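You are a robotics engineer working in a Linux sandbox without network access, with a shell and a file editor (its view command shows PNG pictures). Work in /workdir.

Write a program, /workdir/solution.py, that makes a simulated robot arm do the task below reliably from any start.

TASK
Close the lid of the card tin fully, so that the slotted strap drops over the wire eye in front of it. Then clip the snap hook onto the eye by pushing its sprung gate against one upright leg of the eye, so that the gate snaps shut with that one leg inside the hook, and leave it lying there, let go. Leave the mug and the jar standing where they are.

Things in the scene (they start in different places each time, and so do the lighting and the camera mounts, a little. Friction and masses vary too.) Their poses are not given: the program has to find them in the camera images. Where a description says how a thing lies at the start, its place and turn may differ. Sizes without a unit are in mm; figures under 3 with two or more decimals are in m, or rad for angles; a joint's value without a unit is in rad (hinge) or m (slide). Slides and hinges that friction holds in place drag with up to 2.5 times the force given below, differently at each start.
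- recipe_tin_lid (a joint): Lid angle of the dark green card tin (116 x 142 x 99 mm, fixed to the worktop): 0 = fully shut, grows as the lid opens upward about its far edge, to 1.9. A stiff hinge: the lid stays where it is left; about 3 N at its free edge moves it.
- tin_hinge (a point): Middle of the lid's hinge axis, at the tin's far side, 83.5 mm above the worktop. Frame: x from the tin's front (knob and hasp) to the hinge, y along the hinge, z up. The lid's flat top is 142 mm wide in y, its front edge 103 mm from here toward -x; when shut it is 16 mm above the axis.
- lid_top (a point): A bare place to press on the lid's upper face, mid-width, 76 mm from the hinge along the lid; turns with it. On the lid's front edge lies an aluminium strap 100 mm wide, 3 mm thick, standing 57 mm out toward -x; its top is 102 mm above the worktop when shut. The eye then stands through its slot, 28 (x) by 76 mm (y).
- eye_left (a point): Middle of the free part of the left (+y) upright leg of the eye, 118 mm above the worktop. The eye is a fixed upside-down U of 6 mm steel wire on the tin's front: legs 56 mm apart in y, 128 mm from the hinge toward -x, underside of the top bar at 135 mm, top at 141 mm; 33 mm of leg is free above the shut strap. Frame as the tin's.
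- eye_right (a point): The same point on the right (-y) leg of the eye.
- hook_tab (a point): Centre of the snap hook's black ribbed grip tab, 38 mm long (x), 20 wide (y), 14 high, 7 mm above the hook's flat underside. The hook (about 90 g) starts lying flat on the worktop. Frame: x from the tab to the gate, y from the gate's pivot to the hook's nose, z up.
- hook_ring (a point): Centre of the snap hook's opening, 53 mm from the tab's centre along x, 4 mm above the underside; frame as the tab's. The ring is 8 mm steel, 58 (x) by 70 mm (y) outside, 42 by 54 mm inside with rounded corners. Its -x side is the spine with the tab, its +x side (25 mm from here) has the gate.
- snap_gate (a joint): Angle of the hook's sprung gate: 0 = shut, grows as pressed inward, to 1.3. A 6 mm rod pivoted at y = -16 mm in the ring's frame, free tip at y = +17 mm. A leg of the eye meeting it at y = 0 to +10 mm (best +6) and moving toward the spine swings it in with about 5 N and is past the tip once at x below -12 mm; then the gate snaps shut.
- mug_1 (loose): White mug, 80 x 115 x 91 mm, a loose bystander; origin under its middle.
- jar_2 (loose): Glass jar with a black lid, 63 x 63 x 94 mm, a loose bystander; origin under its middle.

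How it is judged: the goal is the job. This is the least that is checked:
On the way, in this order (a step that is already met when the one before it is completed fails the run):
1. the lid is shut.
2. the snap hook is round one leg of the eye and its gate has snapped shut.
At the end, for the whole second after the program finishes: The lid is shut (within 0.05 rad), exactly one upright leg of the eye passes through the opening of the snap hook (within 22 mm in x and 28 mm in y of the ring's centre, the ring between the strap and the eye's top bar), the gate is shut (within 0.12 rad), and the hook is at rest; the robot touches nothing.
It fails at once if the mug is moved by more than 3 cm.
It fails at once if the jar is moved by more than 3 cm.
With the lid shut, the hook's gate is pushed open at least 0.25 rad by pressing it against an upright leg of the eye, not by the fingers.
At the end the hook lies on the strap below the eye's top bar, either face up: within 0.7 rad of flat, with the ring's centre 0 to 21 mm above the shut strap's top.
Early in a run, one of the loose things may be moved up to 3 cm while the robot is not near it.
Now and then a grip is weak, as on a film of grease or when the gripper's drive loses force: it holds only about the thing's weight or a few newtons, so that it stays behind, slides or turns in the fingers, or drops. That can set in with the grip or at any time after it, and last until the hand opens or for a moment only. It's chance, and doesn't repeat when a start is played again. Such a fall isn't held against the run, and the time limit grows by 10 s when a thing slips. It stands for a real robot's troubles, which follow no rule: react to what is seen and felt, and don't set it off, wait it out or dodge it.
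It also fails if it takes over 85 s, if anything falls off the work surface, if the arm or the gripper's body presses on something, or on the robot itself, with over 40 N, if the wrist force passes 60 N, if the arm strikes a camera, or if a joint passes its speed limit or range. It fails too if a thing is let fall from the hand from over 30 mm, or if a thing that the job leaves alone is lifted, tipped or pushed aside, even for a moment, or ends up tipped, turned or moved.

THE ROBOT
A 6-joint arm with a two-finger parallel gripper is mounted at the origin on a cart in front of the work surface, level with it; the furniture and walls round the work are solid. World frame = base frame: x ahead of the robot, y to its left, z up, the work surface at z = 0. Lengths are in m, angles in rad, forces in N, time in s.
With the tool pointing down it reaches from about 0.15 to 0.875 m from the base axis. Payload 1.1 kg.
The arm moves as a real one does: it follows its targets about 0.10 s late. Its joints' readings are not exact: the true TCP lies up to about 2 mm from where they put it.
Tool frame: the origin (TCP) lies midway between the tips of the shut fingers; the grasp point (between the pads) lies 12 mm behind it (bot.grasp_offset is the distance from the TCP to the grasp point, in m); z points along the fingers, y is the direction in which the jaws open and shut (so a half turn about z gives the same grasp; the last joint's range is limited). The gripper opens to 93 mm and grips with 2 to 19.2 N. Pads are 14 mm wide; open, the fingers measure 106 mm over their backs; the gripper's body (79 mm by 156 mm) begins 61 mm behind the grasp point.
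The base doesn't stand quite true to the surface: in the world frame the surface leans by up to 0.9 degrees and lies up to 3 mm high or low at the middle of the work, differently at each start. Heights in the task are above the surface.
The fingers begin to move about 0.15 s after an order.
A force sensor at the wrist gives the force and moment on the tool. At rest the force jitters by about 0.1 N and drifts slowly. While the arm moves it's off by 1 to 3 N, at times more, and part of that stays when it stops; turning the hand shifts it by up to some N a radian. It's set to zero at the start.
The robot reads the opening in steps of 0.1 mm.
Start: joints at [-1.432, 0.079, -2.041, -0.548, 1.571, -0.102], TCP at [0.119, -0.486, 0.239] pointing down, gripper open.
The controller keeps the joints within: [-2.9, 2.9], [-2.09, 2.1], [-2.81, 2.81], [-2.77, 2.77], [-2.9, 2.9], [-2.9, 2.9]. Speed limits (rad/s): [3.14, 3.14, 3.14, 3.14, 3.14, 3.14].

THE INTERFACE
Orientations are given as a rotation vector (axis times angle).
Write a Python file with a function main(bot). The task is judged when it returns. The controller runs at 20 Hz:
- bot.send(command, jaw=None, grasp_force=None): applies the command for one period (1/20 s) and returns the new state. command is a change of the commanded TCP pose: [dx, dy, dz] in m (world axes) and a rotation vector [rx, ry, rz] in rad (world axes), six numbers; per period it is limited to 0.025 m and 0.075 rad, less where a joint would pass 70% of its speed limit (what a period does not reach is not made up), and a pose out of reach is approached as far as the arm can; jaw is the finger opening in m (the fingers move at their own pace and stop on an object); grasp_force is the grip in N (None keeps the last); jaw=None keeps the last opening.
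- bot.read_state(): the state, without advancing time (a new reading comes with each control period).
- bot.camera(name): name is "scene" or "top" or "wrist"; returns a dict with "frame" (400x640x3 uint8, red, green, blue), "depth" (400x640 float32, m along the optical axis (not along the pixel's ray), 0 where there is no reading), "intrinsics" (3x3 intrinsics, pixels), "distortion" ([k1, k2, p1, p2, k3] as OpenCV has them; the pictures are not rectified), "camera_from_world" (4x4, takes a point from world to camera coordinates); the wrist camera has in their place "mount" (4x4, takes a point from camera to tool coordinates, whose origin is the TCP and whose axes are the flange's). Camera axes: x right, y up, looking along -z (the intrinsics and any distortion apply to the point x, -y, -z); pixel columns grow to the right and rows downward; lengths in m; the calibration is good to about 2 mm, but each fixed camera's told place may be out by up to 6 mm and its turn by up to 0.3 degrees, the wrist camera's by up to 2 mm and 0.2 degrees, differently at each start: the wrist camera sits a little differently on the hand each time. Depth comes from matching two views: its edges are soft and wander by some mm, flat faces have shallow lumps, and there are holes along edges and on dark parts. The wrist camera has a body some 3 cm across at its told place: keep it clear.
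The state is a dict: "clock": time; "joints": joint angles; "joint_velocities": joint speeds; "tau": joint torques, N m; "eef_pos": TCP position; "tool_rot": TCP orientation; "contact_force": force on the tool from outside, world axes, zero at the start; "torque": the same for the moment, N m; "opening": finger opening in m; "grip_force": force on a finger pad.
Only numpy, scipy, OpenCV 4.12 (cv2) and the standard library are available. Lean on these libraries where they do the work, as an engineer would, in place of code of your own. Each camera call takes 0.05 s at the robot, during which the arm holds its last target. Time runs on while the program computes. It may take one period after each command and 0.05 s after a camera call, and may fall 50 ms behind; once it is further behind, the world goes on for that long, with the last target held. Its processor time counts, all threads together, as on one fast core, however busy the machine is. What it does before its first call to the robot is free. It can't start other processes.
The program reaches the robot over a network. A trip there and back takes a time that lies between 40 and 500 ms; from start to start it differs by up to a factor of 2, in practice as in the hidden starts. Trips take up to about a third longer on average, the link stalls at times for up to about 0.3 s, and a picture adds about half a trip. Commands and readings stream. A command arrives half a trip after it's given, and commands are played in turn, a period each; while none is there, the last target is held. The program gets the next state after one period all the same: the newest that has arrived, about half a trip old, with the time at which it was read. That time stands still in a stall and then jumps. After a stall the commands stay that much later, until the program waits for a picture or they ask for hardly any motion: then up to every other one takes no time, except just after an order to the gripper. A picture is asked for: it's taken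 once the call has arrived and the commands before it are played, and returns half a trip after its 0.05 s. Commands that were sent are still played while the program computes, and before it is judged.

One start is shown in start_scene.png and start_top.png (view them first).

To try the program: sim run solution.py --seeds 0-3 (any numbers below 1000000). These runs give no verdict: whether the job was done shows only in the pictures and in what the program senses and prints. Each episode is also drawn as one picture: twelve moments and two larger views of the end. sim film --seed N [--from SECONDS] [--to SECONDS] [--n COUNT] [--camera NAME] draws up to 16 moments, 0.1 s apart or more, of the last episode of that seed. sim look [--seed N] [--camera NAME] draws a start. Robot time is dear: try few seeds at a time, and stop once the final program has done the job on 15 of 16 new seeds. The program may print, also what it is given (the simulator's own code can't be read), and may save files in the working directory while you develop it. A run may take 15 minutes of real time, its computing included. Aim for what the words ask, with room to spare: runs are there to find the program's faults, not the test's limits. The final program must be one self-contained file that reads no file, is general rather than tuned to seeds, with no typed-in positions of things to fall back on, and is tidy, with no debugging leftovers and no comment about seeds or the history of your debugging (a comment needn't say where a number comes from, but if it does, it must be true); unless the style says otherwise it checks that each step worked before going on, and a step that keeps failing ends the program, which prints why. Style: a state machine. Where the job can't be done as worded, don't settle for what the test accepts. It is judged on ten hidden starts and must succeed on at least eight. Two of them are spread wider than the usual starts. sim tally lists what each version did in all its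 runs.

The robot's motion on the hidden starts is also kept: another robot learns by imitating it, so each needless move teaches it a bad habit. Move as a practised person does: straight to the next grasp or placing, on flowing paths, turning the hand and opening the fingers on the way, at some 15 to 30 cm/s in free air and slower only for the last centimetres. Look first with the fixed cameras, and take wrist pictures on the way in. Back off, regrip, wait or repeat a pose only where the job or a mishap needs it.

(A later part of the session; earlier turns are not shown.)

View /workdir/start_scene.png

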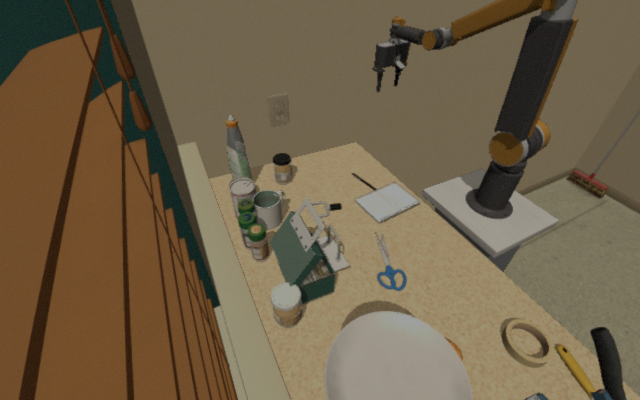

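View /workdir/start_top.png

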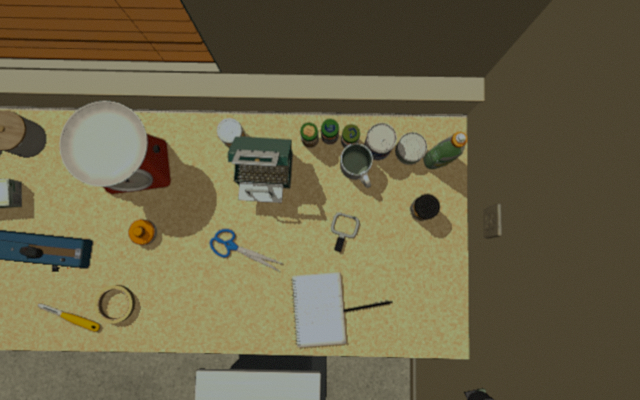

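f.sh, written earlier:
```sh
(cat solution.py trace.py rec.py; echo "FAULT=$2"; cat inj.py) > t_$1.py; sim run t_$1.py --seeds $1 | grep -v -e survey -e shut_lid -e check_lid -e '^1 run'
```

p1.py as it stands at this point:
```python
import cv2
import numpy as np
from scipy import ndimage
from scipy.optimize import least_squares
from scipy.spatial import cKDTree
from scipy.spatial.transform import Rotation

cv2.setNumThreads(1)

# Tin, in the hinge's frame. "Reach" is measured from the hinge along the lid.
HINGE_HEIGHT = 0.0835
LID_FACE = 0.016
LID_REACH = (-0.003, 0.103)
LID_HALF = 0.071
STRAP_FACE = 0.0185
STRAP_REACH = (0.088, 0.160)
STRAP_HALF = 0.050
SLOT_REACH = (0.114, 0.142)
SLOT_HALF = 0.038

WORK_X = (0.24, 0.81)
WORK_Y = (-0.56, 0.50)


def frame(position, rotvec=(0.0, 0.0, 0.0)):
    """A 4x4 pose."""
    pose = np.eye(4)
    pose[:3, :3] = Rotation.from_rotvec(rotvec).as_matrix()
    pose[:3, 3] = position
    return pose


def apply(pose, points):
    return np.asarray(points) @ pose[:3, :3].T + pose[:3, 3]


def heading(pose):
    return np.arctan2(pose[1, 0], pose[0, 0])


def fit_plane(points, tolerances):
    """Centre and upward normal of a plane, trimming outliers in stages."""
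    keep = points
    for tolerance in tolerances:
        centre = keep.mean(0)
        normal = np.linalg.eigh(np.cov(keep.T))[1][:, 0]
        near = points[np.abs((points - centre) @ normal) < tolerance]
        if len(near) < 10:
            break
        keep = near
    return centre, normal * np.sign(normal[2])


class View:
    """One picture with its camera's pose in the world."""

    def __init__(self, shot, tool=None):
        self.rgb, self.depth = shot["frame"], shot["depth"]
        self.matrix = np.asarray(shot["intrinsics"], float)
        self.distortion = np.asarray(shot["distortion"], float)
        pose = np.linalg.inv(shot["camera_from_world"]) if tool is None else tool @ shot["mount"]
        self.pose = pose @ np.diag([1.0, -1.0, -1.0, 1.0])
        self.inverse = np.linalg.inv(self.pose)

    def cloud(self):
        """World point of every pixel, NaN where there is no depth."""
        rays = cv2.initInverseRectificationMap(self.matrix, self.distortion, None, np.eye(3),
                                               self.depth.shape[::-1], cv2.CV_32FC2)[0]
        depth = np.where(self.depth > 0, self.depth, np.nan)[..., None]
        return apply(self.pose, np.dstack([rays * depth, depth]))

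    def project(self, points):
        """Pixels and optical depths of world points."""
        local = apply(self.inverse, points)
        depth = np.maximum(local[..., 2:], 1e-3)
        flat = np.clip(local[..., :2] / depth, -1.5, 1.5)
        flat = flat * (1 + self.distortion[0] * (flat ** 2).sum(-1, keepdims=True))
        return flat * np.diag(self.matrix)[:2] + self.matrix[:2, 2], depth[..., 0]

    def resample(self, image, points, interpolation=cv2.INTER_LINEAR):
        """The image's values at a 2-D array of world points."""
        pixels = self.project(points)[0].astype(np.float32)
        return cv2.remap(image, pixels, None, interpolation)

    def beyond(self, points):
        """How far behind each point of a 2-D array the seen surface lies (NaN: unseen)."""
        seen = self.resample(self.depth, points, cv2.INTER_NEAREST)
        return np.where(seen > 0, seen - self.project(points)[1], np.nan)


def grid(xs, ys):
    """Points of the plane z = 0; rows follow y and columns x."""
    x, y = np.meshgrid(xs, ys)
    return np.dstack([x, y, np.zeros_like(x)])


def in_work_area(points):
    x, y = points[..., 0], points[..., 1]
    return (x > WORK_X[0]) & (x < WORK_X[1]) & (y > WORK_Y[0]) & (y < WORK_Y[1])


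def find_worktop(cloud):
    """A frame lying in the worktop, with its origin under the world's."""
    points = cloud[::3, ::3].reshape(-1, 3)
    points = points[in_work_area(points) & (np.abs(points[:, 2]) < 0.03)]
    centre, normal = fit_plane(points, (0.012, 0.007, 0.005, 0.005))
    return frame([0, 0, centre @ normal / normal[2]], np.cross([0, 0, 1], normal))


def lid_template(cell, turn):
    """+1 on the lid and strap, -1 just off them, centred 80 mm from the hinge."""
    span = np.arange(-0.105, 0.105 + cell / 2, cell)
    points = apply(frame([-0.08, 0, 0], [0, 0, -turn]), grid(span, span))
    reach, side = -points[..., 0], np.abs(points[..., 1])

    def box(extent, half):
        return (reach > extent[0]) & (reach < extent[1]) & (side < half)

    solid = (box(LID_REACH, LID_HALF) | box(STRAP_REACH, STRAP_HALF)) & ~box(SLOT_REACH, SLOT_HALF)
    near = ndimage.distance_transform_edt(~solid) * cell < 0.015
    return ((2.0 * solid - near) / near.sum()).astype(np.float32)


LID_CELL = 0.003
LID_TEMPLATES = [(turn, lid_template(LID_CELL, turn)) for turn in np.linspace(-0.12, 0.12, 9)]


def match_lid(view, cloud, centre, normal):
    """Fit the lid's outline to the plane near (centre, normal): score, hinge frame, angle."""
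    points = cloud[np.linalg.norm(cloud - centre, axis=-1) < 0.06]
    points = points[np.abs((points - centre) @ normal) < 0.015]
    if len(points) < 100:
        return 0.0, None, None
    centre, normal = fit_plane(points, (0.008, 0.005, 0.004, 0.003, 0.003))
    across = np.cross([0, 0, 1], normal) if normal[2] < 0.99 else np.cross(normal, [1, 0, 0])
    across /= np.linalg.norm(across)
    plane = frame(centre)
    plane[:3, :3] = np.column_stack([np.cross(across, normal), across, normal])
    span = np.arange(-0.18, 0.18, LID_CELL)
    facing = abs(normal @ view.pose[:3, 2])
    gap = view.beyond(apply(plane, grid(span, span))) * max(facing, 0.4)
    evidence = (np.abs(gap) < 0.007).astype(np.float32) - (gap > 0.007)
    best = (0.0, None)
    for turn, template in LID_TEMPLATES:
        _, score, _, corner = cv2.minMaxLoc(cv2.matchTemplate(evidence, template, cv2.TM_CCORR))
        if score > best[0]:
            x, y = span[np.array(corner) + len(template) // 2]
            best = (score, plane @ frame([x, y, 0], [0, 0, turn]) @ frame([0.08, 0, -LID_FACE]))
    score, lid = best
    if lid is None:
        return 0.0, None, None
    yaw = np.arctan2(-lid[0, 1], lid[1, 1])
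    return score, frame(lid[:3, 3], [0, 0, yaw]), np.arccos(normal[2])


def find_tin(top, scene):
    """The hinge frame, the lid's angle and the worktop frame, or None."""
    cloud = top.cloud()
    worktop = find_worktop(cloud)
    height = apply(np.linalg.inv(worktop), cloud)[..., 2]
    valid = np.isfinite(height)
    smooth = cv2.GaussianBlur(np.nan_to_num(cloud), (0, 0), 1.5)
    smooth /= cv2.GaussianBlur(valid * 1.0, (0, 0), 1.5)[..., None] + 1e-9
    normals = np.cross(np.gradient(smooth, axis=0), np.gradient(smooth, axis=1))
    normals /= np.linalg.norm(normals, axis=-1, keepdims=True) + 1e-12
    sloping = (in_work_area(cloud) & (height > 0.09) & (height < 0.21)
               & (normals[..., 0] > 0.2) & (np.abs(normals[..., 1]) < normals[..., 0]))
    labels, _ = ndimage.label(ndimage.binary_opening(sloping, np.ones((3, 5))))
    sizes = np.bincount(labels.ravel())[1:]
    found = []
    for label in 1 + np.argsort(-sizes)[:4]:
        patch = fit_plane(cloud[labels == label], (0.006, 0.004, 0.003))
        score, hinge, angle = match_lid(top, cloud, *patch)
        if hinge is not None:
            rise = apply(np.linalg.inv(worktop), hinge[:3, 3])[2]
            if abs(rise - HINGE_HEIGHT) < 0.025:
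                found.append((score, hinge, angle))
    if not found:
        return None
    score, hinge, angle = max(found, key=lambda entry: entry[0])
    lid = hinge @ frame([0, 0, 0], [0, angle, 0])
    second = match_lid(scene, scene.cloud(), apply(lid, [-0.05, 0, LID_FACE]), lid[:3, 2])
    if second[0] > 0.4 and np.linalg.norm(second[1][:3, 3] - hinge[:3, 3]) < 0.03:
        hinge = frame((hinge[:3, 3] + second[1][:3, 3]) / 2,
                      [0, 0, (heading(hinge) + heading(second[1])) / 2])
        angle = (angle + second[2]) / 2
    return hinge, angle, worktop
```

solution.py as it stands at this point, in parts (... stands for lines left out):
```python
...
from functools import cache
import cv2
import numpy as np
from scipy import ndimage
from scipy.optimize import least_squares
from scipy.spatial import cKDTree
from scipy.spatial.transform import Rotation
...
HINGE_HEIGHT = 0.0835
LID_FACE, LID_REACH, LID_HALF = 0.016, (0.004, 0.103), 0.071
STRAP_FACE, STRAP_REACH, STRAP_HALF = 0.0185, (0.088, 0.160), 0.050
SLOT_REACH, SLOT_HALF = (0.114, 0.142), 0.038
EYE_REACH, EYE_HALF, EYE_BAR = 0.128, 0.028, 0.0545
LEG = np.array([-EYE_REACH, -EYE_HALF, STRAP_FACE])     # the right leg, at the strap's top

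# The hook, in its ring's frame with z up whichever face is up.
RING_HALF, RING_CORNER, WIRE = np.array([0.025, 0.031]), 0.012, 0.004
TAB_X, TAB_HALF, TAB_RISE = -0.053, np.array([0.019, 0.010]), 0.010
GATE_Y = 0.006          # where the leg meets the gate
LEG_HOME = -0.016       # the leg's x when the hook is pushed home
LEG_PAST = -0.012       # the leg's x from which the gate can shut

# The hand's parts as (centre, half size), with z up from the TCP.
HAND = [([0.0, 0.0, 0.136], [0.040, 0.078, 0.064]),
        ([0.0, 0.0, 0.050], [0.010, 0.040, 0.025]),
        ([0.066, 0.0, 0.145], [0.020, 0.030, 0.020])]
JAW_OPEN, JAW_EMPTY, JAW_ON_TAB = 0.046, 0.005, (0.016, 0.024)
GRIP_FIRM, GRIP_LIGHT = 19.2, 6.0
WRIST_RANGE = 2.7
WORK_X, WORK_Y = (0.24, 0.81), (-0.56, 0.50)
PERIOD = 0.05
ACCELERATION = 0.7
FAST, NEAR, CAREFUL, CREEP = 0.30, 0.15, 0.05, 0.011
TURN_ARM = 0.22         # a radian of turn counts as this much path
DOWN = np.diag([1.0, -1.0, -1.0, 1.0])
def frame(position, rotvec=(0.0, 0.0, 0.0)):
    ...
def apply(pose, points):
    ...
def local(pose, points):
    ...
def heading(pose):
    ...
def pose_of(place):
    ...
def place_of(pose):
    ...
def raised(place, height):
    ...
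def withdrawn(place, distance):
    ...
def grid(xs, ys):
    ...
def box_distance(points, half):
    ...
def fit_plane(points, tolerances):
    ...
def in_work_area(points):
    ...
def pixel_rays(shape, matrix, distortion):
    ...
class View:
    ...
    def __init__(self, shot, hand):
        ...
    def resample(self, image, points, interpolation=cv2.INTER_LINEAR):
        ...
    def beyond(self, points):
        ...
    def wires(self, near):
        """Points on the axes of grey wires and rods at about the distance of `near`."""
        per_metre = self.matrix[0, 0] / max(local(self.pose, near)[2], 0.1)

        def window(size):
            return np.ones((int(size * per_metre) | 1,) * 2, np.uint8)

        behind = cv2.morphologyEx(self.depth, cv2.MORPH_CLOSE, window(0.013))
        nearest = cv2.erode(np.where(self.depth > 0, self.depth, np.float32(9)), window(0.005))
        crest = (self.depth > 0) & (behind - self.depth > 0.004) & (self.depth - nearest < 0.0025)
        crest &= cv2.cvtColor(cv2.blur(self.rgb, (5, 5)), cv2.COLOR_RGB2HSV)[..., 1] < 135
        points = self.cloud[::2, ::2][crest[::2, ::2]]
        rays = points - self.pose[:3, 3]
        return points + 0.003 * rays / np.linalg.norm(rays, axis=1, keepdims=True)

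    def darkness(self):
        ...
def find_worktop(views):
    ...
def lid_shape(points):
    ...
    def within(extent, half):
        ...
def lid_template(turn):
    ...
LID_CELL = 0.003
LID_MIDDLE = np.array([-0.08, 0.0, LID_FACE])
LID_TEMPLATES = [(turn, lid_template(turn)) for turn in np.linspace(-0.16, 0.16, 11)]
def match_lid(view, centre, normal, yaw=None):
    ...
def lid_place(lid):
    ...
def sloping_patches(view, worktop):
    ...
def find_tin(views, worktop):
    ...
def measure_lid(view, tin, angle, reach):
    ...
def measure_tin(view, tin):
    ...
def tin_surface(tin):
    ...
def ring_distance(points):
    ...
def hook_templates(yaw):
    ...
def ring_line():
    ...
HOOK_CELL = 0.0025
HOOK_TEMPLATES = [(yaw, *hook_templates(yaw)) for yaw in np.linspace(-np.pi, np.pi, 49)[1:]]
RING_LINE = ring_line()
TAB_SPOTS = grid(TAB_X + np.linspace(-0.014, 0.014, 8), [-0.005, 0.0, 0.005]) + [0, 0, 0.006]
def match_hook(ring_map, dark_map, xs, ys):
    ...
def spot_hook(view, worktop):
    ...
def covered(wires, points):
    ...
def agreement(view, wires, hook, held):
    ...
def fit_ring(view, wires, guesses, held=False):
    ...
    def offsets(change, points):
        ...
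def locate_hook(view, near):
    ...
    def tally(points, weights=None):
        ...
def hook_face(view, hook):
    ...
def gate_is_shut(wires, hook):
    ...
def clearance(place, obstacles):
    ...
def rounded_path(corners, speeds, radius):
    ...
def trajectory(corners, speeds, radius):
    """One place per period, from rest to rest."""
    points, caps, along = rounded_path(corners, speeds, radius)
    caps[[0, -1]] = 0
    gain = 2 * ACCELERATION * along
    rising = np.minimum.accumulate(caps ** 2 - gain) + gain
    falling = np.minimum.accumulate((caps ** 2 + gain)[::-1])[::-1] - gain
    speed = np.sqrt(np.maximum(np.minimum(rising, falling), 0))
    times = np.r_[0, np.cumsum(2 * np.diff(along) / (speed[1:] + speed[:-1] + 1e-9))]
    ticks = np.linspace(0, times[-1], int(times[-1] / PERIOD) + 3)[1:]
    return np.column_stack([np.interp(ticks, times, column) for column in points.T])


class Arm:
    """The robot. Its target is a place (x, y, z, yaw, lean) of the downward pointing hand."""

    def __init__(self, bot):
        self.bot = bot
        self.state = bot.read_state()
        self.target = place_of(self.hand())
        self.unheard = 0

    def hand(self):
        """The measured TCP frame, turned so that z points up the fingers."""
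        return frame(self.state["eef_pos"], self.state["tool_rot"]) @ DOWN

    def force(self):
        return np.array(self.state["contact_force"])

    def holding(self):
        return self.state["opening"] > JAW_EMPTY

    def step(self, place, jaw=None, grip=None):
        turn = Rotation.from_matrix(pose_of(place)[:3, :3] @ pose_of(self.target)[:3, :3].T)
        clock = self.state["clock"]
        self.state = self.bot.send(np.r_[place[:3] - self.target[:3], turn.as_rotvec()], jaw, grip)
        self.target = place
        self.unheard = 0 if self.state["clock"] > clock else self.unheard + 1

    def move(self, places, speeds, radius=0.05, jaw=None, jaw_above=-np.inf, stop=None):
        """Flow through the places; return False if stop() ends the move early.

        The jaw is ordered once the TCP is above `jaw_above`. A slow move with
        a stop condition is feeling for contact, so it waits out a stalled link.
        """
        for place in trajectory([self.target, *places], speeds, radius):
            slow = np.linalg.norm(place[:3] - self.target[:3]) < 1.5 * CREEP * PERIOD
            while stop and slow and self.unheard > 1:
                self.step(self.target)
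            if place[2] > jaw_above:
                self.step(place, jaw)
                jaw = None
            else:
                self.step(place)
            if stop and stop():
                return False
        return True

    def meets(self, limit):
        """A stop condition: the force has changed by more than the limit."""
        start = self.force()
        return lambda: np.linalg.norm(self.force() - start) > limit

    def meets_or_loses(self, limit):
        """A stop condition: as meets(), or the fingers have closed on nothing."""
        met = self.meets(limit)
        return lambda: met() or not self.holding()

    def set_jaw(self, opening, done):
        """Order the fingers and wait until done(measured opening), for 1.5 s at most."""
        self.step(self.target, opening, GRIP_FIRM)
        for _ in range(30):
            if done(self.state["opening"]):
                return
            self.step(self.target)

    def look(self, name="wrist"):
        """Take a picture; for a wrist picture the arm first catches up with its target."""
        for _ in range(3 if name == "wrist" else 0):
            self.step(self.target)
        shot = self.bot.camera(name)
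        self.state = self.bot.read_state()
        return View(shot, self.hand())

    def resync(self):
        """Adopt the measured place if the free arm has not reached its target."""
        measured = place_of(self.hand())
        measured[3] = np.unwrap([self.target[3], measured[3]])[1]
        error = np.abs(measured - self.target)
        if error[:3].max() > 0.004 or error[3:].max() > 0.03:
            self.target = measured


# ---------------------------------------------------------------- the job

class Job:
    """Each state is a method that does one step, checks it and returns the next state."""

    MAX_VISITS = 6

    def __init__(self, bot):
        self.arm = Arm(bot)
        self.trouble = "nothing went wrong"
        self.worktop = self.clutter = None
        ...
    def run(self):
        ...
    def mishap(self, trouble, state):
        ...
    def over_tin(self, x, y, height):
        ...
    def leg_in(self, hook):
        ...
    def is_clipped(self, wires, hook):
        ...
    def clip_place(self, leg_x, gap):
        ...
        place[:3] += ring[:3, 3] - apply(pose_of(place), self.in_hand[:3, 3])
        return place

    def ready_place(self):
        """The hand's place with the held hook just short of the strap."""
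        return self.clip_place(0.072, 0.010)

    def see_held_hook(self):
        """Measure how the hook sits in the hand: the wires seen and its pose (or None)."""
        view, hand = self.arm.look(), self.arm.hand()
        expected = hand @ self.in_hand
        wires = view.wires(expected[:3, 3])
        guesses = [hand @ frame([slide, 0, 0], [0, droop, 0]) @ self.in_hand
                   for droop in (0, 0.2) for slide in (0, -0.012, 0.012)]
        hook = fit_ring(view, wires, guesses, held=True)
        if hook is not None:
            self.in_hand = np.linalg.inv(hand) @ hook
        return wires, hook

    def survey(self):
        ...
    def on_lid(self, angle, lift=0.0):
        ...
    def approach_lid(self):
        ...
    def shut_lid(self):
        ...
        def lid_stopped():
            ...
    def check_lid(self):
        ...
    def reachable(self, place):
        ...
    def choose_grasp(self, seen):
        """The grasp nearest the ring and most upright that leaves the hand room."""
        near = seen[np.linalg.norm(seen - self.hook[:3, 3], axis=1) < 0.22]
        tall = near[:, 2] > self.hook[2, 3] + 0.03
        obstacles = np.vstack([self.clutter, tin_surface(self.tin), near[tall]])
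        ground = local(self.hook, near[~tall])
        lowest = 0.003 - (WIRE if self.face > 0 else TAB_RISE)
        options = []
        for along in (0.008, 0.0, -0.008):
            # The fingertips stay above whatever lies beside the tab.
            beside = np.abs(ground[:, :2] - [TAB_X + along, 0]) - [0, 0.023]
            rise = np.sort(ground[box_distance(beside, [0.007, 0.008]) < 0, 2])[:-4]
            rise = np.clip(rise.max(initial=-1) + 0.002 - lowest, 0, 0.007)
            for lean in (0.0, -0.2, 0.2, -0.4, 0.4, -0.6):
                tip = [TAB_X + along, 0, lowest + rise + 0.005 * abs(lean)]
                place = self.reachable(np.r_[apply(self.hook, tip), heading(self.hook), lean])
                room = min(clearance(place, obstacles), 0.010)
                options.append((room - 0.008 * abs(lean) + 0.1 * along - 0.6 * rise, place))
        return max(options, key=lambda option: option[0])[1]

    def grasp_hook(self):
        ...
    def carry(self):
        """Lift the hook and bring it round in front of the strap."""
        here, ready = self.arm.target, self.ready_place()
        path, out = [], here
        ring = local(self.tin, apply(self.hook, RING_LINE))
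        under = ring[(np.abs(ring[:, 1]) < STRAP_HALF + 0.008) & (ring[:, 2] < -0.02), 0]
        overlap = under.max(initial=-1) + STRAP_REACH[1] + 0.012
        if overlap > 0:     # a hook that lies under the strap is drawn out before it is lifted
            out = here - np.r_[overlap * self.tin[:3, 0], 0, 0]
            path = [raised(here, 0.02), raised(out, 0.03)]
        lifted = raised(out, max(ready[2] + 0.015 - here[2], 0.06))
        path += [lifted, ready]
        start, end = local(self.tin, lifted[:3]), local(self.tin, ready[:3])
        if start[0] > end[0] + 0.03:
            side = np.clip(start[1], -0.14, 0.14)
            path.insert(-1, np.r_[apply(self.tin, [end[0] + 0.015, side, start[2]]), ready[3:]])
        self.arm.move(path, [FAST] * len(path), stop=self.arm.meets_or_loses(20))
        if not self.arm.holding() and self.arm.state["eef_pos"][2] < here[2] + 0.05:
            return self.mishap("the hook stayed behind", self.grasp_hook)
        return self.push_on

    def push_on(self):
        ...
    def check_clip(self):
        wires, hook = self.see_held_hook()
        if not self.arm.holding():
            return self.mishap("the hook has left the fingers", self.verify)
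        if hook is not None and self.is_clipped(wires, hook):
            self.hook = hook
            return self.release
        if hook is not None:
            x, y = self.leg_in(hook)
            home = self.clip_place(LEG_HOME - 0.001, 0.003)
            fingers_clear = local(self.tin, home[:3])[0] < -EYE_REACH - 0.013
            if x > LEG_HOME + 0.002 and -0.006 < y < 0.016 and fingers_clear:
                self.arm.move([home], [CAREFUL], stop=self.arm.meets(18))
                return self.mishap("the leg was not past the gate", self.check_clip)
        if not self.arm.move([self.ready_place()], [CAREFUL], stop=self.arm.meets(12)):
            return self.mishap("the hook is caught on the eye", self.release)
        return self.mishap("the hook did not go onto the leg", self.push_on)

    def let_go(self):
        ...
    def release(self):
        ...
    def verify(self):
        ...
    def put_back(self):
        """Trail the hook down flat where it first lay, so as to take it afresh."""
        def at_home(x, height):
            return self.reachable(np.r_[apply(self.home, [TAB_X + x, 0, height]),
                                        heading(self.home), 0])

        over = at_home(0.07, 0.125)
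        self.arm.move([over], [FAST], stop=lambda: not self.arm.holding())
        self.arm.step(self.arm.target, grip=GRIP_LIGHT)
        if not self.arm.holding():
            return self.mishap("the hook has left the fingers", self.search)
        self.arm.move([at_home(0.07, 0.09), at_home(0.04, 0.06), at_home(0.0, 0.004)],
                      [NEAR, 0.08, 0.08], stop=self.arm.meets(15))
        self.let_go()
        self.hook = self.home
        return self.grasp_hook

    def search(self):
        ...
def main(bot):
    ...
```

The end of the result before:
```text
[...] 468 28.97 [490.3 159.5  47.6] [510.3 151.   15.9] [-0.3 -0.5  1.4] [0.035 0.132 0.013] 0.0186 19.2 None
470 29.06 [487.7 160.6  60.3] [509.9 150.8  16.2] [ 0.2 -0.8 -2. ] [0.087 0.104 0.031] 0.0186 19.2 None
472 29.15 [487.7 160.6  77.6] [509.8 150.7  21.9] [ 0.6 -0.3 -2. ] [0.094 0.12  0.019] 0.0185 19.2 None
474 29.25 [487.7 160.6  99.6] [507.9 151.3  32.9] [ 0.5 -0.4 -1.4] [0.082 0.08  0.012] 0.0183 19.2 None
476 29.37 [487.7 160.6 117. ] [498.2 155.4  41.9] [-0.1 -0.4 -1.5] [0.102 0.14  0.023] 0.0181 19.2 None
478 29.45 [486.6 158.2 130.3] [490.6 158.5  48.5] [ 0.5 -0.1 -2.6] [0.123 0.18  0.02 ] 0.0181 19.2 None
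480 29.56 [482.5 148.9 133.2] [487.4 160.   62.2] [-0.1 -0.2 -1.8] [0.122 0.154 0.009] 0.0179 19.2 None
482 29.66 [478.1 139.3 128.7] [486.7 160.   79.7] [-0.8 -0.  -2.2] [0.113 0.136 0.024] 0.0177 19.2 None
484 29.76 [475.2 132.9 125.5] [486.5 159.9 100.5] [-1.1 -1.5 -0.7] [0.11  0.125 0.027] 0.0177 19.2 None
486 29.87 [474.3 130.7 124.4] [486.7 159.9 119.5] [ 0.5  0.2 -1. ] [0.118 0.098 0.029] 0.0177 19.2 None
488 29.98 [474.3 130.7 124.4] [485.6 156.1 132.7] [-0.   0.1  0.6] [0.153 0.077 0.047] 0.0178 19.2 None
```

```bash
cd /workdir; python3 - <<'E'
s=open('solution.py').read()
s=s.replace("[..., 1] < 135","[..., 1] < 100")
s=s.replace("LEG_PAST = -0.012       # the leg's x from which the gate can shut\n","")
s=s.replace("+ 0.002 - lowest, 0, 0.007)","+ 0.001 - lowest, 0, 0.005)").replace("lowest + rise + 0.005 * abs(lean)]","lowest + max(rise, 0.005 * abs(lean))]")
s=s.replace('''        guesses = [hand @ frame([slide, 0, 0], [0, droop, 0]) @ self.in_hand
                   for droop in (0, 0.2) for slide in (0, -0.012, 0.012)]''','''        guesses = [hand @ frame([slide, 0, 0], [0, droop, turn]) @ self.in_hand
                   for droop, turn in ((0, 0), (0.2, 0), (0, -0.2), (0, 0.2))
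                   for slide in (0, -0.012, 0.012)]''')
a=s.index("        path += [lifted, ready]\n");b=s.index("        self.arm.move(path, [FAST] * len(path), stop=self.arm.meets_or_loses(20))")
s=s[:a]+"        path += [lifted, *self.round_the_tin(lifted), ready]\n"+s[b:]
s=s.replace('''    def see_held_hook(self):''','''    def round_the_tin(self, place):
        """The detour, if one is needed, between a place beside the tin and the ready place."""
        ready = self.ready_place()
        (x, y, z), front = local(self.tin, place[:3]), local(self.tin, ready[:3])[0]
        corner = apply(self.tin, [front + 0.015, np.clip(y, -0.14, 0.14), z])
        return [np.r_[corner, ready[3:]]] if x > front + 0.03 else []

    def see_held_hook(self):''')
s=s.replace('''        self.arm.move([over], [FAST], stop=lambda: not self.arm.holding())
''','''        path = [*self.round_the_tin(over), over]
        self.arm.move(path, [FAST] * len(path), stop=self.arm.meets_or_loses(20))
''')
s=s.replace("[self.ready_place()], [CAREFUL], stop=self.arm.meets(12)","[self.ready_place()], [0.03], stop=self.arm.meets(10)")
s=s.replace("MAX_VISITS = 6","MAX_VISITS = 7")
open('solution.py','w').write(s)
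E
sed -n '/^class Job/,$p' solution.py; awk 'length>100' solution.py
```

```text
class Job:
    """Each state is a method that does one step, checks it and returns the next state."""

    MAX_VISITS = 7

    def __init__(self, bot):
        self.arm = Arm(bot)
        self.trouble = "nothing went wrong"
        self.worktop = self.clutter = None
        self.tin = self.lid_angle = None
        self.hook = self.home = self.in_hand = None
        self.face = 1
        self.visits = {}

    def run(self):
        state = self.survey
        while state is not None:
            name = state.__name__
            self.visits[name] = self.visits.get(name, 0) + 1
            if self.visits[name] > self.MAX_VISITS:
                print(f"Giving up: '{name}' keeps failing ({self.trouble}).")
                return
            state = state()
        print("Done: the lid is shut and the hook lies clipped round one leg of the eye.")

    def mishap(self, trouble, state):
        self.trouble = trouble
        print(f"{self.arm.state['clock']:.1f} s: {trouble}; next: {state.__name__}")
        return state

    def over_tin(self, x, y, height):
        """The place in line with the tin at (x, y), at a height above the shut strap."""
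        return place_of(self.tin @ frame([x, y, STRAP_FACE + height]))

    def leg_in(self, hook):
        """The nearer leg's (x, y) in the hook's own frame."""
        legs = local(hook, apply(self.tin, [LEG, LEG * [1, -1, 1]]))[:, :2] * [1, self.face]
        return legs[np.argmin(np.linalg.norm(legs, axis=1))]

    def is_clipped(self, wires, hook):
        return box_distance(self.leg_in(hook), RING_HALF - WIRE) < 0 and gate_is_shut(wires, hook)

    def clip_place(self, leg_x, gap):
        """The hand's place with the held hook level, `gap` above the strap, the leg at leg_x."""
        underside = WIRE if self.face > 0 else TAB_RISE
        ring = self.tin @ frame(LEG + [-leg_x, -self.face * GATE_Y, underside + gap])
        place = place_of(ring @ np.linalg.inv(self.in_hand))
        place[:3] += ring[:3, 3] - apply(pose_of(place), self.in_hand[:3, 3])
        return place

    def ready_place(self):
        """The hand's place with the held hook just short of the strap."""
        return self.clip_place(0.072, 0.010)

    def round_the_tin(self, place):
        """The detour, if one is needed, between a place beside the tin and the ready place."""
        ready = self.ready_place()
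        (x, y, z), front = local(self.tin, place[:3]), local(self.tin, ready[:3])[0]
        corner = apply(self.tin, [front + 0.015, np.clip(y, -0.14, 0.14), z])
        return [np.r_[corner, ready[3:]]] if x > front + 0.03 else []

    def see_held_hook(self):
        """Measure how the hook sits in the hand: the wires seen and its pose (or None)."""
        view, hand = self.arm.look(), self.arm.hand()
        expected = hand @ self.in_hand
        wires = view.wires(expected[:3, 3])
        guesses = [hand @ frame([slide, 0, 0], [0, droop, turn]) @ self.in_hand
                   for droop, turn in ((0, 0), (0.2, 0), (0, -0.2), (0, 0.2))
                   for slide in (0, -0.012, 0.012)]
        hook = fit_ring(view, wires, guesses, held=True)
        if hook is not None:
            self.in_hand = np.linalg.inv(hand) @ hook
        return wires, hook

    def survey(self):
        top, scene = self.arm.look("top"), self.arm.look("scene")
        self.worktop = find_worktop([top, scene])
        lid = find_tin([scene, top], self.worktop)
        if lid is None:
            return self.mishap("the tin's lid is not in sight", self.survey)
        self.tin, self.lid_angle = frame(lid[:3], [0, 0, lid[3]]), lid[4]
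        score, self.hook = spot_hook(top, self.worktop)
        if score < 0.25:
            return self.mishap("the hook is not in sight", self.survey)
        points = top.cloud[in_work_area(top.cloud) & (top.cloud[..., 2] > 0.04)]
        off_tin = box_distance(local(self.tin, points)[:, :2] + [0.08, 0], [0.1, 0.09]) > 0
        self.clutter = points[off_tin]
        return self.approach_lid

    def on_lid(self, angle, lift=0.0):
        """The place for pressing on the lid at an angle, or `lift` off its face."""
        # A steep lid is met further out, which keeps the hand's body above the strap.
        # The push ends well inside the strap's edge, on which a fingertip can catch.
        reach = np.interp(angle, (0.2, 0.9, 1.3), (0.062, 0.068, 0.100))
        lid = self.tin @ frame([0, 0, 0], [0, angle, 0])
        return np.r_[apply(lid, [-reach, -EYE_HALF, LID_FACE + lift]), heading(self.tin), 0]

    def approach_lid(self):
        """Bring the shut fingers in behind the strap and measure the lid from close by."""
        angle = self.lid_angle
        before = self.on_lid(angle, 0.035)
        strap_end = self.tin[2, 3] + STRAP_REACH[1] * np.sin(angle) + STRAP_FACE * np.cos(angle)
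        over = raised(before, max(strap_end + 0.03 - before[2], 0.04))
        self.arm.move([over, before], [FAST, FAST], 0.04, jaw=0.0)
        lid = measure_lid(self.arm.look(), self.tin, angle, 0.05)
        self.arm.resync()
        if lid is None:
            return self.mishap("the lid is not where it was expected", self.survey)
        *position, yaw, self.lid_angle = lid_place(lid)
        self.tin = frame(position, [0, 0, yaw])
        return self.shut_lid

    def shut_lid(self):
        """Follow the lid round its hinge until it is felt to stop."""
        def lid_stopped():
            force = self.arm.force()
            felt.append(force[2])
            low = self.arm.state["eef_pos"][2] < nearly_shut[2] + 0.002
            rising = force[2] > max(np.median(felt[-10:]) + 3.5, least_force)
            return (low and rising) or np.linalg.norm(force) > 28

        felt, least_force = [], 5 if self.visits["shut_lid"] == 1 else 16
        angle = max(self.lid_angle, 0.2)
        arc = [self.on_lid(a) for a in np.linspace(angle, 0.03, int(angle / 0.15) + 1)]
        nearly_shut = arc[-1]
        # The loaded arm gives outward; pressing a little inward keeps the force upright.
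        inward = -nearly_shut[:2] / np.linalg.norm(nearly_shut[:2])
        pressed = nearly_shut + 0.013 * np.r_[0.55 * inward, -1, 0, 0]
        self.arm.move([*arc, pressed], [0.11] * len(arc) + [CREEP], 0.02, stop=lid_stopped)
        return self.check_lid

    def check_lid(self):
        """Lift off, away from the strap's edge, and look at the eye in the strap's slot."""
        here = self.arm.target
        clear = here + np.r_[self.tin[:3, :3] @ [0.015, 0, 0.07], 0, 0]
        self.arm.move([clear, self.over_tin(-0.16, -EYE_HALF, 0.075)], [NEAR, FAST],
                      jaw=JAW_OPEN, jaw_above=here[2] + 0.025)
        found = measure_tin(self.arm.look(), self.tin)
        self.arm.resync()
        if found is None:
            self.lid_angle = 0.15
            return self.mishap("the strap is not seen round the eye", self.approach_lid)
        self.tin, self.lid_angle = found
        if self.lid_angle > 0.025:
            return self.mishap("the lid is still ajar", self.approach_lid)
        return self.grasp_hook

    def reachable(self, place):
        """The place with its yaw brought within the last joint's range."""
        azimuth = np.arctan2(place[1], place[0])
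        turn = np.unwrap([azimuth, place[3]])[1] - azimuth
        return np.r_[place[:3], azimuth + np.clip(turn, -WRIST_RANGE, WRIST_RANGE), place[4]]

    def choose_grasp(self, seen):
        """The grasp nearest the ring and most upright that leaves the hand room."""
        near = seen[np.linalg.norm(seen - self.hook[:3, 3], axis=1) < 0.22]
        tall = near[:, 2] > self.hook[2, 3] + 0.03
        obstacles = np.vstack([self.clutter, tin_surface(self.tin), near[tall]])
        ground = local(self.hook, near[~tall])
        lowest = 0.003 - (WIRE if self.face > 0 else TAB_RISE)
        options = []
        for along in (0.008, 0.0, -0.008):
            # The fingertips stay above whatever lies beside the tab.
            beside = np.abs(ground[:, :2] - [TAB_X + along, 0]) - [0, 0.023]
            rise = np.sort(ground[box_distance(beside, [0.007, 0.008]) < 0, 2])[:-4]
            rise = np.clip(rise.max(initial=-1) + 0.001 - lowest, 0, 0.005)
            for lean in (0.0, -0.2, 0.2, -0.4, 0.4, -0.6):
                tip = [TAB_X + along, 0, lowest + max(rise, 0.005 * abs(lean))]
                place = self.reachable(np.r_[apply(self.hook, tip), heading(self.hook), lean])
                room = min(clearance(place, obstacles), 0.010)
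                options.append((room - 0.008 * abs(lean) + 0.1 * along - 0.6 * rise, place))
        return max(options, key=lambda option: option[0])[1]

    def grasp_hook(self):
        """Come in over the hook, look at it, and take it by the tab."""
        lookout = withdrawn(self.choose_grasp(np.empty((0, 3))), 0.085)
        path = [lookout]
        if np.linalg.norm(lookout[:2] - self.arm.target[:2]) > 0.06:
            path.insert(0, raised(lookout, max(self.tin[2, 3] + 0.07 - lookout[2], 0.02)))
        self.arm.move(path, [FAST] * len(path), jaw=JAW_OPEN)
        view = self.arm.look()
        self.arm.resync()
        hook = locate_hook(view, self.hook[:3, 3])
        if hook is None:
            return self.mishap("the hook is not where it was expected", self.search)
        self.hook, self.face = hook, hook_face(view, hook)
        self.home = hook if self.home is None else self.home

        grasp = self.choose_grasp(view.cloud[::3, ::3].reshape(-1, 3))
        if not self.arm.move([withdrawn(grasp, 0.045), withdrawn(grasp, 0.012), grasp],
                             [NEAR, NEAR, CAREFUL], stop=self.arm.meets(12)):
            if self.arm.state["eef_pos"][2] > grasp[2] + 0.01:
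                return self.mishap("the hand met something above the hook", self.grasp_hook)
            self.arm.move([raised(self.arm.target, 0.004)], [CAREFUL])
        self.arm.set_jaw(0.0, lambda opening: opening < JAW_ON_TAB[1])
        if not JAW_ON_TAB[0] < self.arm.state["opening"] < JAW_ON_TAB[1]:
            self.let_go()
            return self.mishap("the fingers missed the tab", self.grasp_hook)
        held = place_of(np.linalg.inv(self.arm.hand()) @ hook)
        self.in_hand = pose_of(held * [1, 0, 1, 0, 1])
        at_eye = hook[2, 3] > self.tin[2, 3] and box_distance(self.leg_in(hook), RING_HALF) < 0.005
        return self.check_clip if at_eye else self.carry

    def carry(self):
        """Lift the hook and bring it round in front of the strap."""
        here, ready = self.arm.target, self.ready_place()
        path, out = [], here
        ring = local(self.tin, apply(self.hook, RING_LINE))
        under = ring[(np.abs(ring[:, 1]) < STRAP_HALF + 0.008) & (ring[:, 2] < -0.02), 0]
        overlap = under.max(initial=-1) + STRAP_REACH[1] + 0.012
        if overlap > 0:     # a hook that lies under the strap is drawn out before it is lifted
            out = here - np.r_[overlap * self.tin[:3, 0], 0, 0]
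            path = [raised(here, 0.02), raised(out, 0.03)]
        lifted = raised(out, max(ready[2] + 0.015 - here[2], 0.06))
        path += [lifted, *self.round_the_tin(lifted), ready]
        self.arm.move(path, [FAST] * len(path), stop=self.arm.meets_or_loses(20))
        if not self.arm.holding() and self.arm.state["eef_pos"][2] < here[2] + 0.05:
            return self.mishap("the hook stayed behind", self.grasp_hook)
        return self.push_on

    def push_on(self):
        """Check the grip, then drive the gate against the leg until the leg is past it."""
        hook = self.see_held_hook()[1] if self.arm.holding() else None
        if not self.arm.holding():
            return self.mishap("the hook has left the fingers", self.search)
        if hook is None or np.abs(self.clip_place(0, 0)[3:] - [heading(self.tin), 0]).max() > 0.8:
            return self.mishap("the hook has turned in the fingers", self.put_back)
        if self.arm.state["grip_force"] < GRIP_FIRM / 2:
            return self.mishap("the grip is weak", self.put_back)
        if np.linalg.norm(self.ready_place()[:3] - self.arm.target[:3]) > 0.03:
            return self.mishap("the hook is not in front of the strap", self.put_back)
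        self.arm.move([self.clip_place(0.058, 0.006), self.clip_place(0.036, 0.005),
                       self.clip_place(LEG_HOME, 0.004)], [NEAR, NEAR, CAREFUL],
                      stop=self.arm.meets_or_loses(18))
        return self.check_clip

    def check_clip(self):
        wires, hook = self.see_held_hook()
        if not self.arm.holding():
            return self.mishap("the hook has left the fingers", self.verify)
        if hook is not None and self.is_clipped(wires, hook):
            self.hook = hook
            return self.release
        if hook is not None:
            x, y = self.leg_in(hook)
            home = self.clip_place(LEG_HOME - 0.001, 0.003)
            fingers_clear = local(self.tin, home[:3])[0] < -EYE_REACH - 0.013
            if x > LEG_HOME + 0.002 and -0.006 < y < 0.016 and fingers_clear:
                self.arm.move([home], [CAREFUL], stop=self.arm.meets(18))
                return self.mishap("the leg was not past the gate", self.check_clip)
        if not self.arm.move([self.ready_place()], [0.03], stop=self.arm.meets(10)):
            return self.mishap("the hook is caught on the eye", self.release)
        return self.mishap("the hook did not go onto the leg", self.push_on)

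    def let_go(self):
        self.arm.set_jaw(JAW_OPEN, lambda opening: opening > 0.03)

    def release(self):
        """Lay the hook on the strap and open the fingers."""
        self.hook = self.arm.hand() @ self.in_hand
        underside = WIRE if self.face > 0 else TAB_RISE
        gap = local(self.tin, apply(self.hook, [TAB_X + 0.019, 0, -underside]))[2] - STRAP_FACE
        self.arm.move([raised(self.arm.target, -np.clip(gap - 0.001, 0, 0.015))], [CAREFUL])
        self.let_go()
        return self.verify

    def verify(self):
        """Rise clear and see that the hook lies flat and clipped on the shut lid."""
        if not self.arm.holding():
            self.let_go()
        self.arm.move([raised(self.arm.target, 0.05)], [NEAR])
        view = self.arm.look()
        expected = self.arm.hand() @ self.in_hand
        expected = frame([*expected[:2, 3], self.tin[2, 3] + STRAP_FACE + WIRE],
                         [0, 0, heading(expected)])
        wires = view.wires(expected[:3, 3])
        hook = fit_ring(view, wires, [expected])
        hook = locate_hook(view, expected[:3, 3]) if hook is None else hook
        if hook is None:
            return self.mishap("the hook is not on the strap", self.search)
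        self.hook = hook
        height = local(self.tin, hook[:3, 3])[2] - STRAP_FACE
        if self.is_clipped(wires, hook) and hook[2, 2] > np.cos(0.5) and 0 < height < 0.018:
            return None
        return self.mishap("the hook does not lie clipped on the strap", self.grasp_hook)

    def put_back(self):
        """Trail the hook down flat where it first lay, so as to take it afresh."""
        def at_home(x, height):
            return self.reachable(np.r_[apply(self.home, [TAB_X + x, 0, height]),
                                        heading(self.home), 0])

        over = at_home(0.07, 0.125)
        path = [*self.round_the_tin(over), over]
        self.arm.move(path, [FAST] * len(path), stop=self.arm.meets_or_loses(20))
        self.arm.step(self.arm.target, grip=GRIP_LIGHT)
        if not self.arm.holding():
            return self.mishap("the hook has left the fingers", self.search)
        self.arm.move([at_home(0.07, 0.09), at_home(0.04, 0.06), at_home(0.0, 0.004)],
                      [NEAR, 0.08, 0.08], stop=self.arm.meets(15))
        self.let_go()
        self.hook = self.home
        return self.grasp_hook

    def search(self):
        """Find a dropped hook: below the hand first, then with the fixed cameras."""
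        here = self.arm.target
        lookout, below = np.r_[here[:2], max(here[2], 0.13), here[3], 0], np.r_[here[:2], 0]
        if np.linalg.norm(local(self.tin, here[:3])[:2] - [-0.19, 0]) < 0.1:
            # Leaning back in front of the tin shows the worktop under the strap too.
            lookout = self.over_tin(-0.24, -EYE_HALF, 0.05) - [0, 0, 0, 0, 0.45]
            below = apply(self.tin, [-0.2, 0, -HINGE_HEIGHT])
        self.arm.move([lookout], [FAST], jaw=JAW_OPEN)
        hook = locate_hook(self.arm.look(), below)
        if hook is not None:
            self.hook = hook
            return self.grasp_hook
        score, hook = max((spot_hook(self.arm.look(name), self.worktop)
                           for name in ("top", "scene")), key=lambda match: match[0])
        if score > 0.27:
            self.hook = hook
            return self.grasp_hook
        swing = 0.45 if here[1] < -0.2 else -0.45
        aside = apply(frame([0, 0, 0], [0, 0, swing]), [*here[:2], 0.17])
        self.arm.move([raised(lookout, 0.17 - lookout[2]), np.r_[aside, here[3], 0]], [FAST, FAST])
        return self.mishap("the hook is not in sight", self.search)


def main(bot):
    Job(bot).run()
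        self.cloud = apply(self.pose, rays * np.where(self.depth > 0, self.depth, np.nan)[..., None])
```

```bash
cd /workdir; python3 - <<'E'
s=open('solution.py').read()
s=s.replace('''        self.cloud = apply(self.pose, rays * np.where(self.depth > 0, self.depth, np.nan)[..., None])
''','''        depth = np.where(self.depth > 0, self.depth, np.nan)
        self.cloud = apply(self.pose, rays * depth[..., None])
''')
s=s.replace('''    def step(self, place''','''    def holding_weakly(self):
        return self.holding() and self.state["grip_force"] < GRIP_FIRM / 2

    def step(self, place''')
s=s.replace('''        self.home = hook if self.home is None else self.home

        grasp = self.choose_grasp(view.cloud[::3, ::3].reshape(-1, 3))
''','''
        grasp = self.choose_grasp(view.cloud[::3, ::3].reshape(-1, 3))
        self.first_grasp = grasp if self.first_grasp is None else self.first_grasp
''')
s=s.replace("self.hook = self.home = self.in_hand = None","self.hook = self.in_hand = self.first_grasp = None")
a=s.index("        self.arm.move(path, [FAST] * len(path), stop=self.arm.meets_or_loses(20))\n        if not self.arm.holding() and");b=s.index("    def push_on")
s=s[:a]+'''
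        def risen():
            return self.arm.state["eef_pos"][2] - here[2]

        upset = self.arm.meets_or_loses(20)
        self.arm.move(path, [FAST] * len(path),
                      stop=lambda: upset() or (self.arm.holding_weakly() and risen() > 0.03))
        if not self.arm.holding() and risen() < 0.05:
            return self.mishap("the hook stayed behind", self.grasp_hook)
        if self.arm.holding_weakly():
            return self.mishap("the grip is weak", self.put_back)
        return self.push_on

'''+s[b:]
s=s.replace('''if self.arm.state["grip_force"] < GRIP_FIRM / 2:
            return self.mishap''','''if self.arm.holding_weakly():
            return self.mishap''')
a=s.index("        def at_home");b=s.index("    def search")
s=s[:a]+'''        def at_start(ahead, height):
            yaw = self.first_grasp[3]
            return self.first_grasp + [ahead * np.cos(yaw), ahead * np.sin(yaw), height, 0, 0]

        over = at_start(0.06, 0.12)
        far = np.linalg.norm(over[:2] - self.arm.target[:2]) > 0.15
        path = [*self.round_the_tin(over), over] if far else [over]
        self.arm.move(path, [FAST] * len(path), stop=self.arm.meets_or_loses(20))
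        if not self.arm.holding():
            return self.mishap("the hook has left the fingers", self.search)
        self.arm.step(self.arm.target, grip=GRIP_LIGHT)     # lets the hook pivot
        self.arm.move([at_start(0.06, 0.09), at_start(0.03, 0.06), at_start(-0.008, 0.006)],
                      [NEAR, 0.08, 0.08], stop=self.arm.meets_or_loses(15))
        self.let_go()
        self.hook = pose_of(self.first_grasp * [1, 1, 1, 1, 0]) @ frame([-TAB_X - 0.016, 0, 0])
        return self.grasp_hook

'''+s[b:]
s=s.replace('''            self.hook = hook
            return self.release''','''            return self.release''')
s=s.replace('''        self.hook = self.arm.hand() @ self.in_hand
        underside = WIRE if self.face > 0 else TAB_RISE
        gap = local(self.tin, apply(self.hook, [TAB_X + 0.019, 0, -underside]))[2] - STRAP_FACE
''','''        tab = apply(self.arm.hand() @ self.in_hand, [TAB_X + TAB_HALF[0], 0, -self.underside()])
        gap = local(self.tin, tab)[2] - STRAP_FACE
''')
s=s.replace('''        underside = WIRE if self.face > 0 else TAB_RISE
        ring = self.tin @ frame(LEG + [-leg_x, -self.face * GATE_Y, underside + gap])''','''        ring = self.tin @ frame(LEG + [-leg_x, -self.face * GATE_Y, self.underside() + gap])''')
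s=s.replace("lowest = 0.003 - (WIRE if self.face > 0 else TAB_RISE)","lowest = 0.003 - self.underside()")
s=s.replace('''    def leg_in(''','''    def underside(self):
        """How far the hook's lowest face lies below its ring's centre."""
        return WIRE if self.face > 0 else TAB_RISE

    def leg_in(''')
s=s.replace('''    def check_clip(self):
''','''    def check_clip(self):
        """See whether the gate has shut behind the leg; if not, push further or back out."""
''').replace('''    def survey(self):
''','''    def survey(self):
        """Find the worktop, the tin, the hook and the clutter with the fixed cameras."""
''').replace('''self.hook, self.face = hook, hook_face(view, hook)

''','''self.hook, self.face = hook, hook_face(view, hook)
''').replace('''see that the hook lies flat and clipped on the shut lid.''','''see that the hook lies flat on the strap, clipped round a leg.''')
# helpers that are not states go above the states
def cut(s,start,end):
    a=s.index(start);b=s.index(end);return s[:a]+s[b:],s[a:b]
s,h1=cut(s,"    def on_lid","    def approach_lid");s,h2=cut(s,"    def reachable","    def grasp_hook");s,h3=cut(s,"    def let_go","    def release")
s=s.replace("    def survey(self):",h1+h2+h3+"    # The states, in the order of an untroubled run, then those for mishaps.\n\n    def survey(self):")
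open('solution.py','w').write(s)
E
awk 'length>100' solution.py; sh f.sh 14 "('carry',1,'weak',999)"; sh f.sh 15 "('carry',26,'weak',5)"
```

```text
seed 14: ran (27.86 s, 1.08 s of it while the program computed)
  peaks (forces smoothed over 0.04 s; joint_speed as a share of its limit): {'wrist_N': 15.74, 'joint_speed': 0.32}
  printed:
      [0.6] survey F [ 0.1  0.1 -0. ] angle 0.777 tin [ 0.6945  0.0997  0.0835  0.1044 -0.    ] hook [ 0.5575 -0.1925  0.0041  0.6545 -0.    ]
      [5.0] approach_lid F [ 0.3  0.3 -0.1] angle 0.742 tin [ 0.701   0.0938  0.082   0.1169 -0.    ]
      [6.6] shut_lid F [-1.4  1.7  6.4] 
      [8.4] check_lid F [0.  0.1 0. ] angle 0.005 tin [ 0.6979  0.0959  0.0832  0.125  -0.    ]
      [12.8] grasp_hook F [ 0.2  0.4 -0.3] inhand [0.045  0.     0.0003 0.     0.0031] face 1 open 0.0197 leg [0.1503 0.2102]
      FAULT ('carry', 1, 'weak', 999)
    13.5 s: the grip is weak; next: put_back
      [13.5] carry F [-0.  -0.3 -0.7] 
      [16.7] put_back F [-0.9  2.1  7.7] 
      [19.9] grasp_hook F [ 0.5  0.2 -0.2] inhand [0.0452 0.     0.0002 0.     0.0061] face 1 open 0.0197 leg [0.1432 0.2527]
      [21.9] carry F [ 0.9 -0.5 -1.7] 
      [24.1] push_on F [-0.4 -2.3 -1.7] inhand [ 0.0448 -0.0005 -0.0001 -0.01    0.0178] face 1 open 0.0197 leg [-0.0005  0.0068]
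      [24.6] check_clip F [ 0.1 -0.  -1.3] inhand [ 0.045  -0.0001 -0.0002 -0.0098  0.0165] face 1 open 0.0197 leg [-0.0162  0.0055]
      [25.3] release F [ 0.1  0.2 -0.2] 
      [26.4] verify F [ 0.5  0.1 -0.3] leg [-0.0163  0.0065] hook [-0.1115 -0.0341  0.024   0.0223  0.0049]
    Done: the lid is shut and the hook lies clipped round one leg of the eye.
    data/run_132157.pkl
seed 14 drawn, picture: /workdir/pics/film_37_14.png
seed 15: ran (34.93 s, 1.01 s of it while the program computed)
  peaks (forces smoothed over 0.04 s; joint_speed as a share of its limit): {'wrist_N': 19.28, 'joint_speed': 0.35}
  printed:
      [0.6] survey F [0. 0. 0.] angle 0.965 tin [ 0.7452  0.0223  0.084  -0.0004  0.    ] hook [ 0.5075 -0.2375  0.0002  0.1309 -0.    ]
      [5.0] approach_lid F [-0.6 -0.1  0.3] angle 0.947 tin [ 0.754   0.0138  0.0844 -0.0232  0.    ]
      [7.0] shut_lid F [0.2 1.6 6.6] 
      [8.9] check_lid F [-0.8 -0.1  0.3] angle 0.007 tin [ 0.753   0.0158  0.0855 -0.0203 -0.    ]
      [13.2] grasp_hook F [-0.7 -0.1  0.8] inhand [ 0.0447  0.     -0.0001  0.      0.0045] face 1 open 0.0197 leg [0.1226 0.2006]
      FAULT ('carry', 26, 'weak', 5)
    14.8 s: the grip is weak; next: put_back
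      [14.8] carry F [-0.7 -2.3 -0.7] 
      [18.3] put_back F [-0.9 -0.3  0.5] 
      [25.8] grasp_hook F [ 0.  -0.8  0.3] inhand [0.0454 0.     0.0011 0.     0.1116] face -1 open 0.0195 leg [-0.2266  0.2021]
      [29.1] carry F [-1.7 -1.  -0.1] 
      [31.1] push_on F [-1.2  0.5 -0.4] inhand [ 0.0455  0.0027 -0.0005  0.0153  0.1325] face -1 open 0.0195 leg [-0.003   0.0056]
      [31.7] check_clip F [-1.  -0.2 -0.5] inhand [ 0.045   0.0026 -0.0004  0.0423  0.1395] face -1 open 0.0195 leg [-0.0156  0.0045]
      [32.4] release F [-0.7 -0.2  0.4] 
      [33.5] verify F [-0.8  0.1  0.2] leg [-0.0165  0.0049] hook [-0.1107 -0.0231  0.0262  0.0114  0.1098]
    Done: the lid is shut and the hook lies clipped round one leg of the eye.
    data/run_138702.pkl
seed 15 drawn, picture: /workdir/pics/film_38_15.png
```

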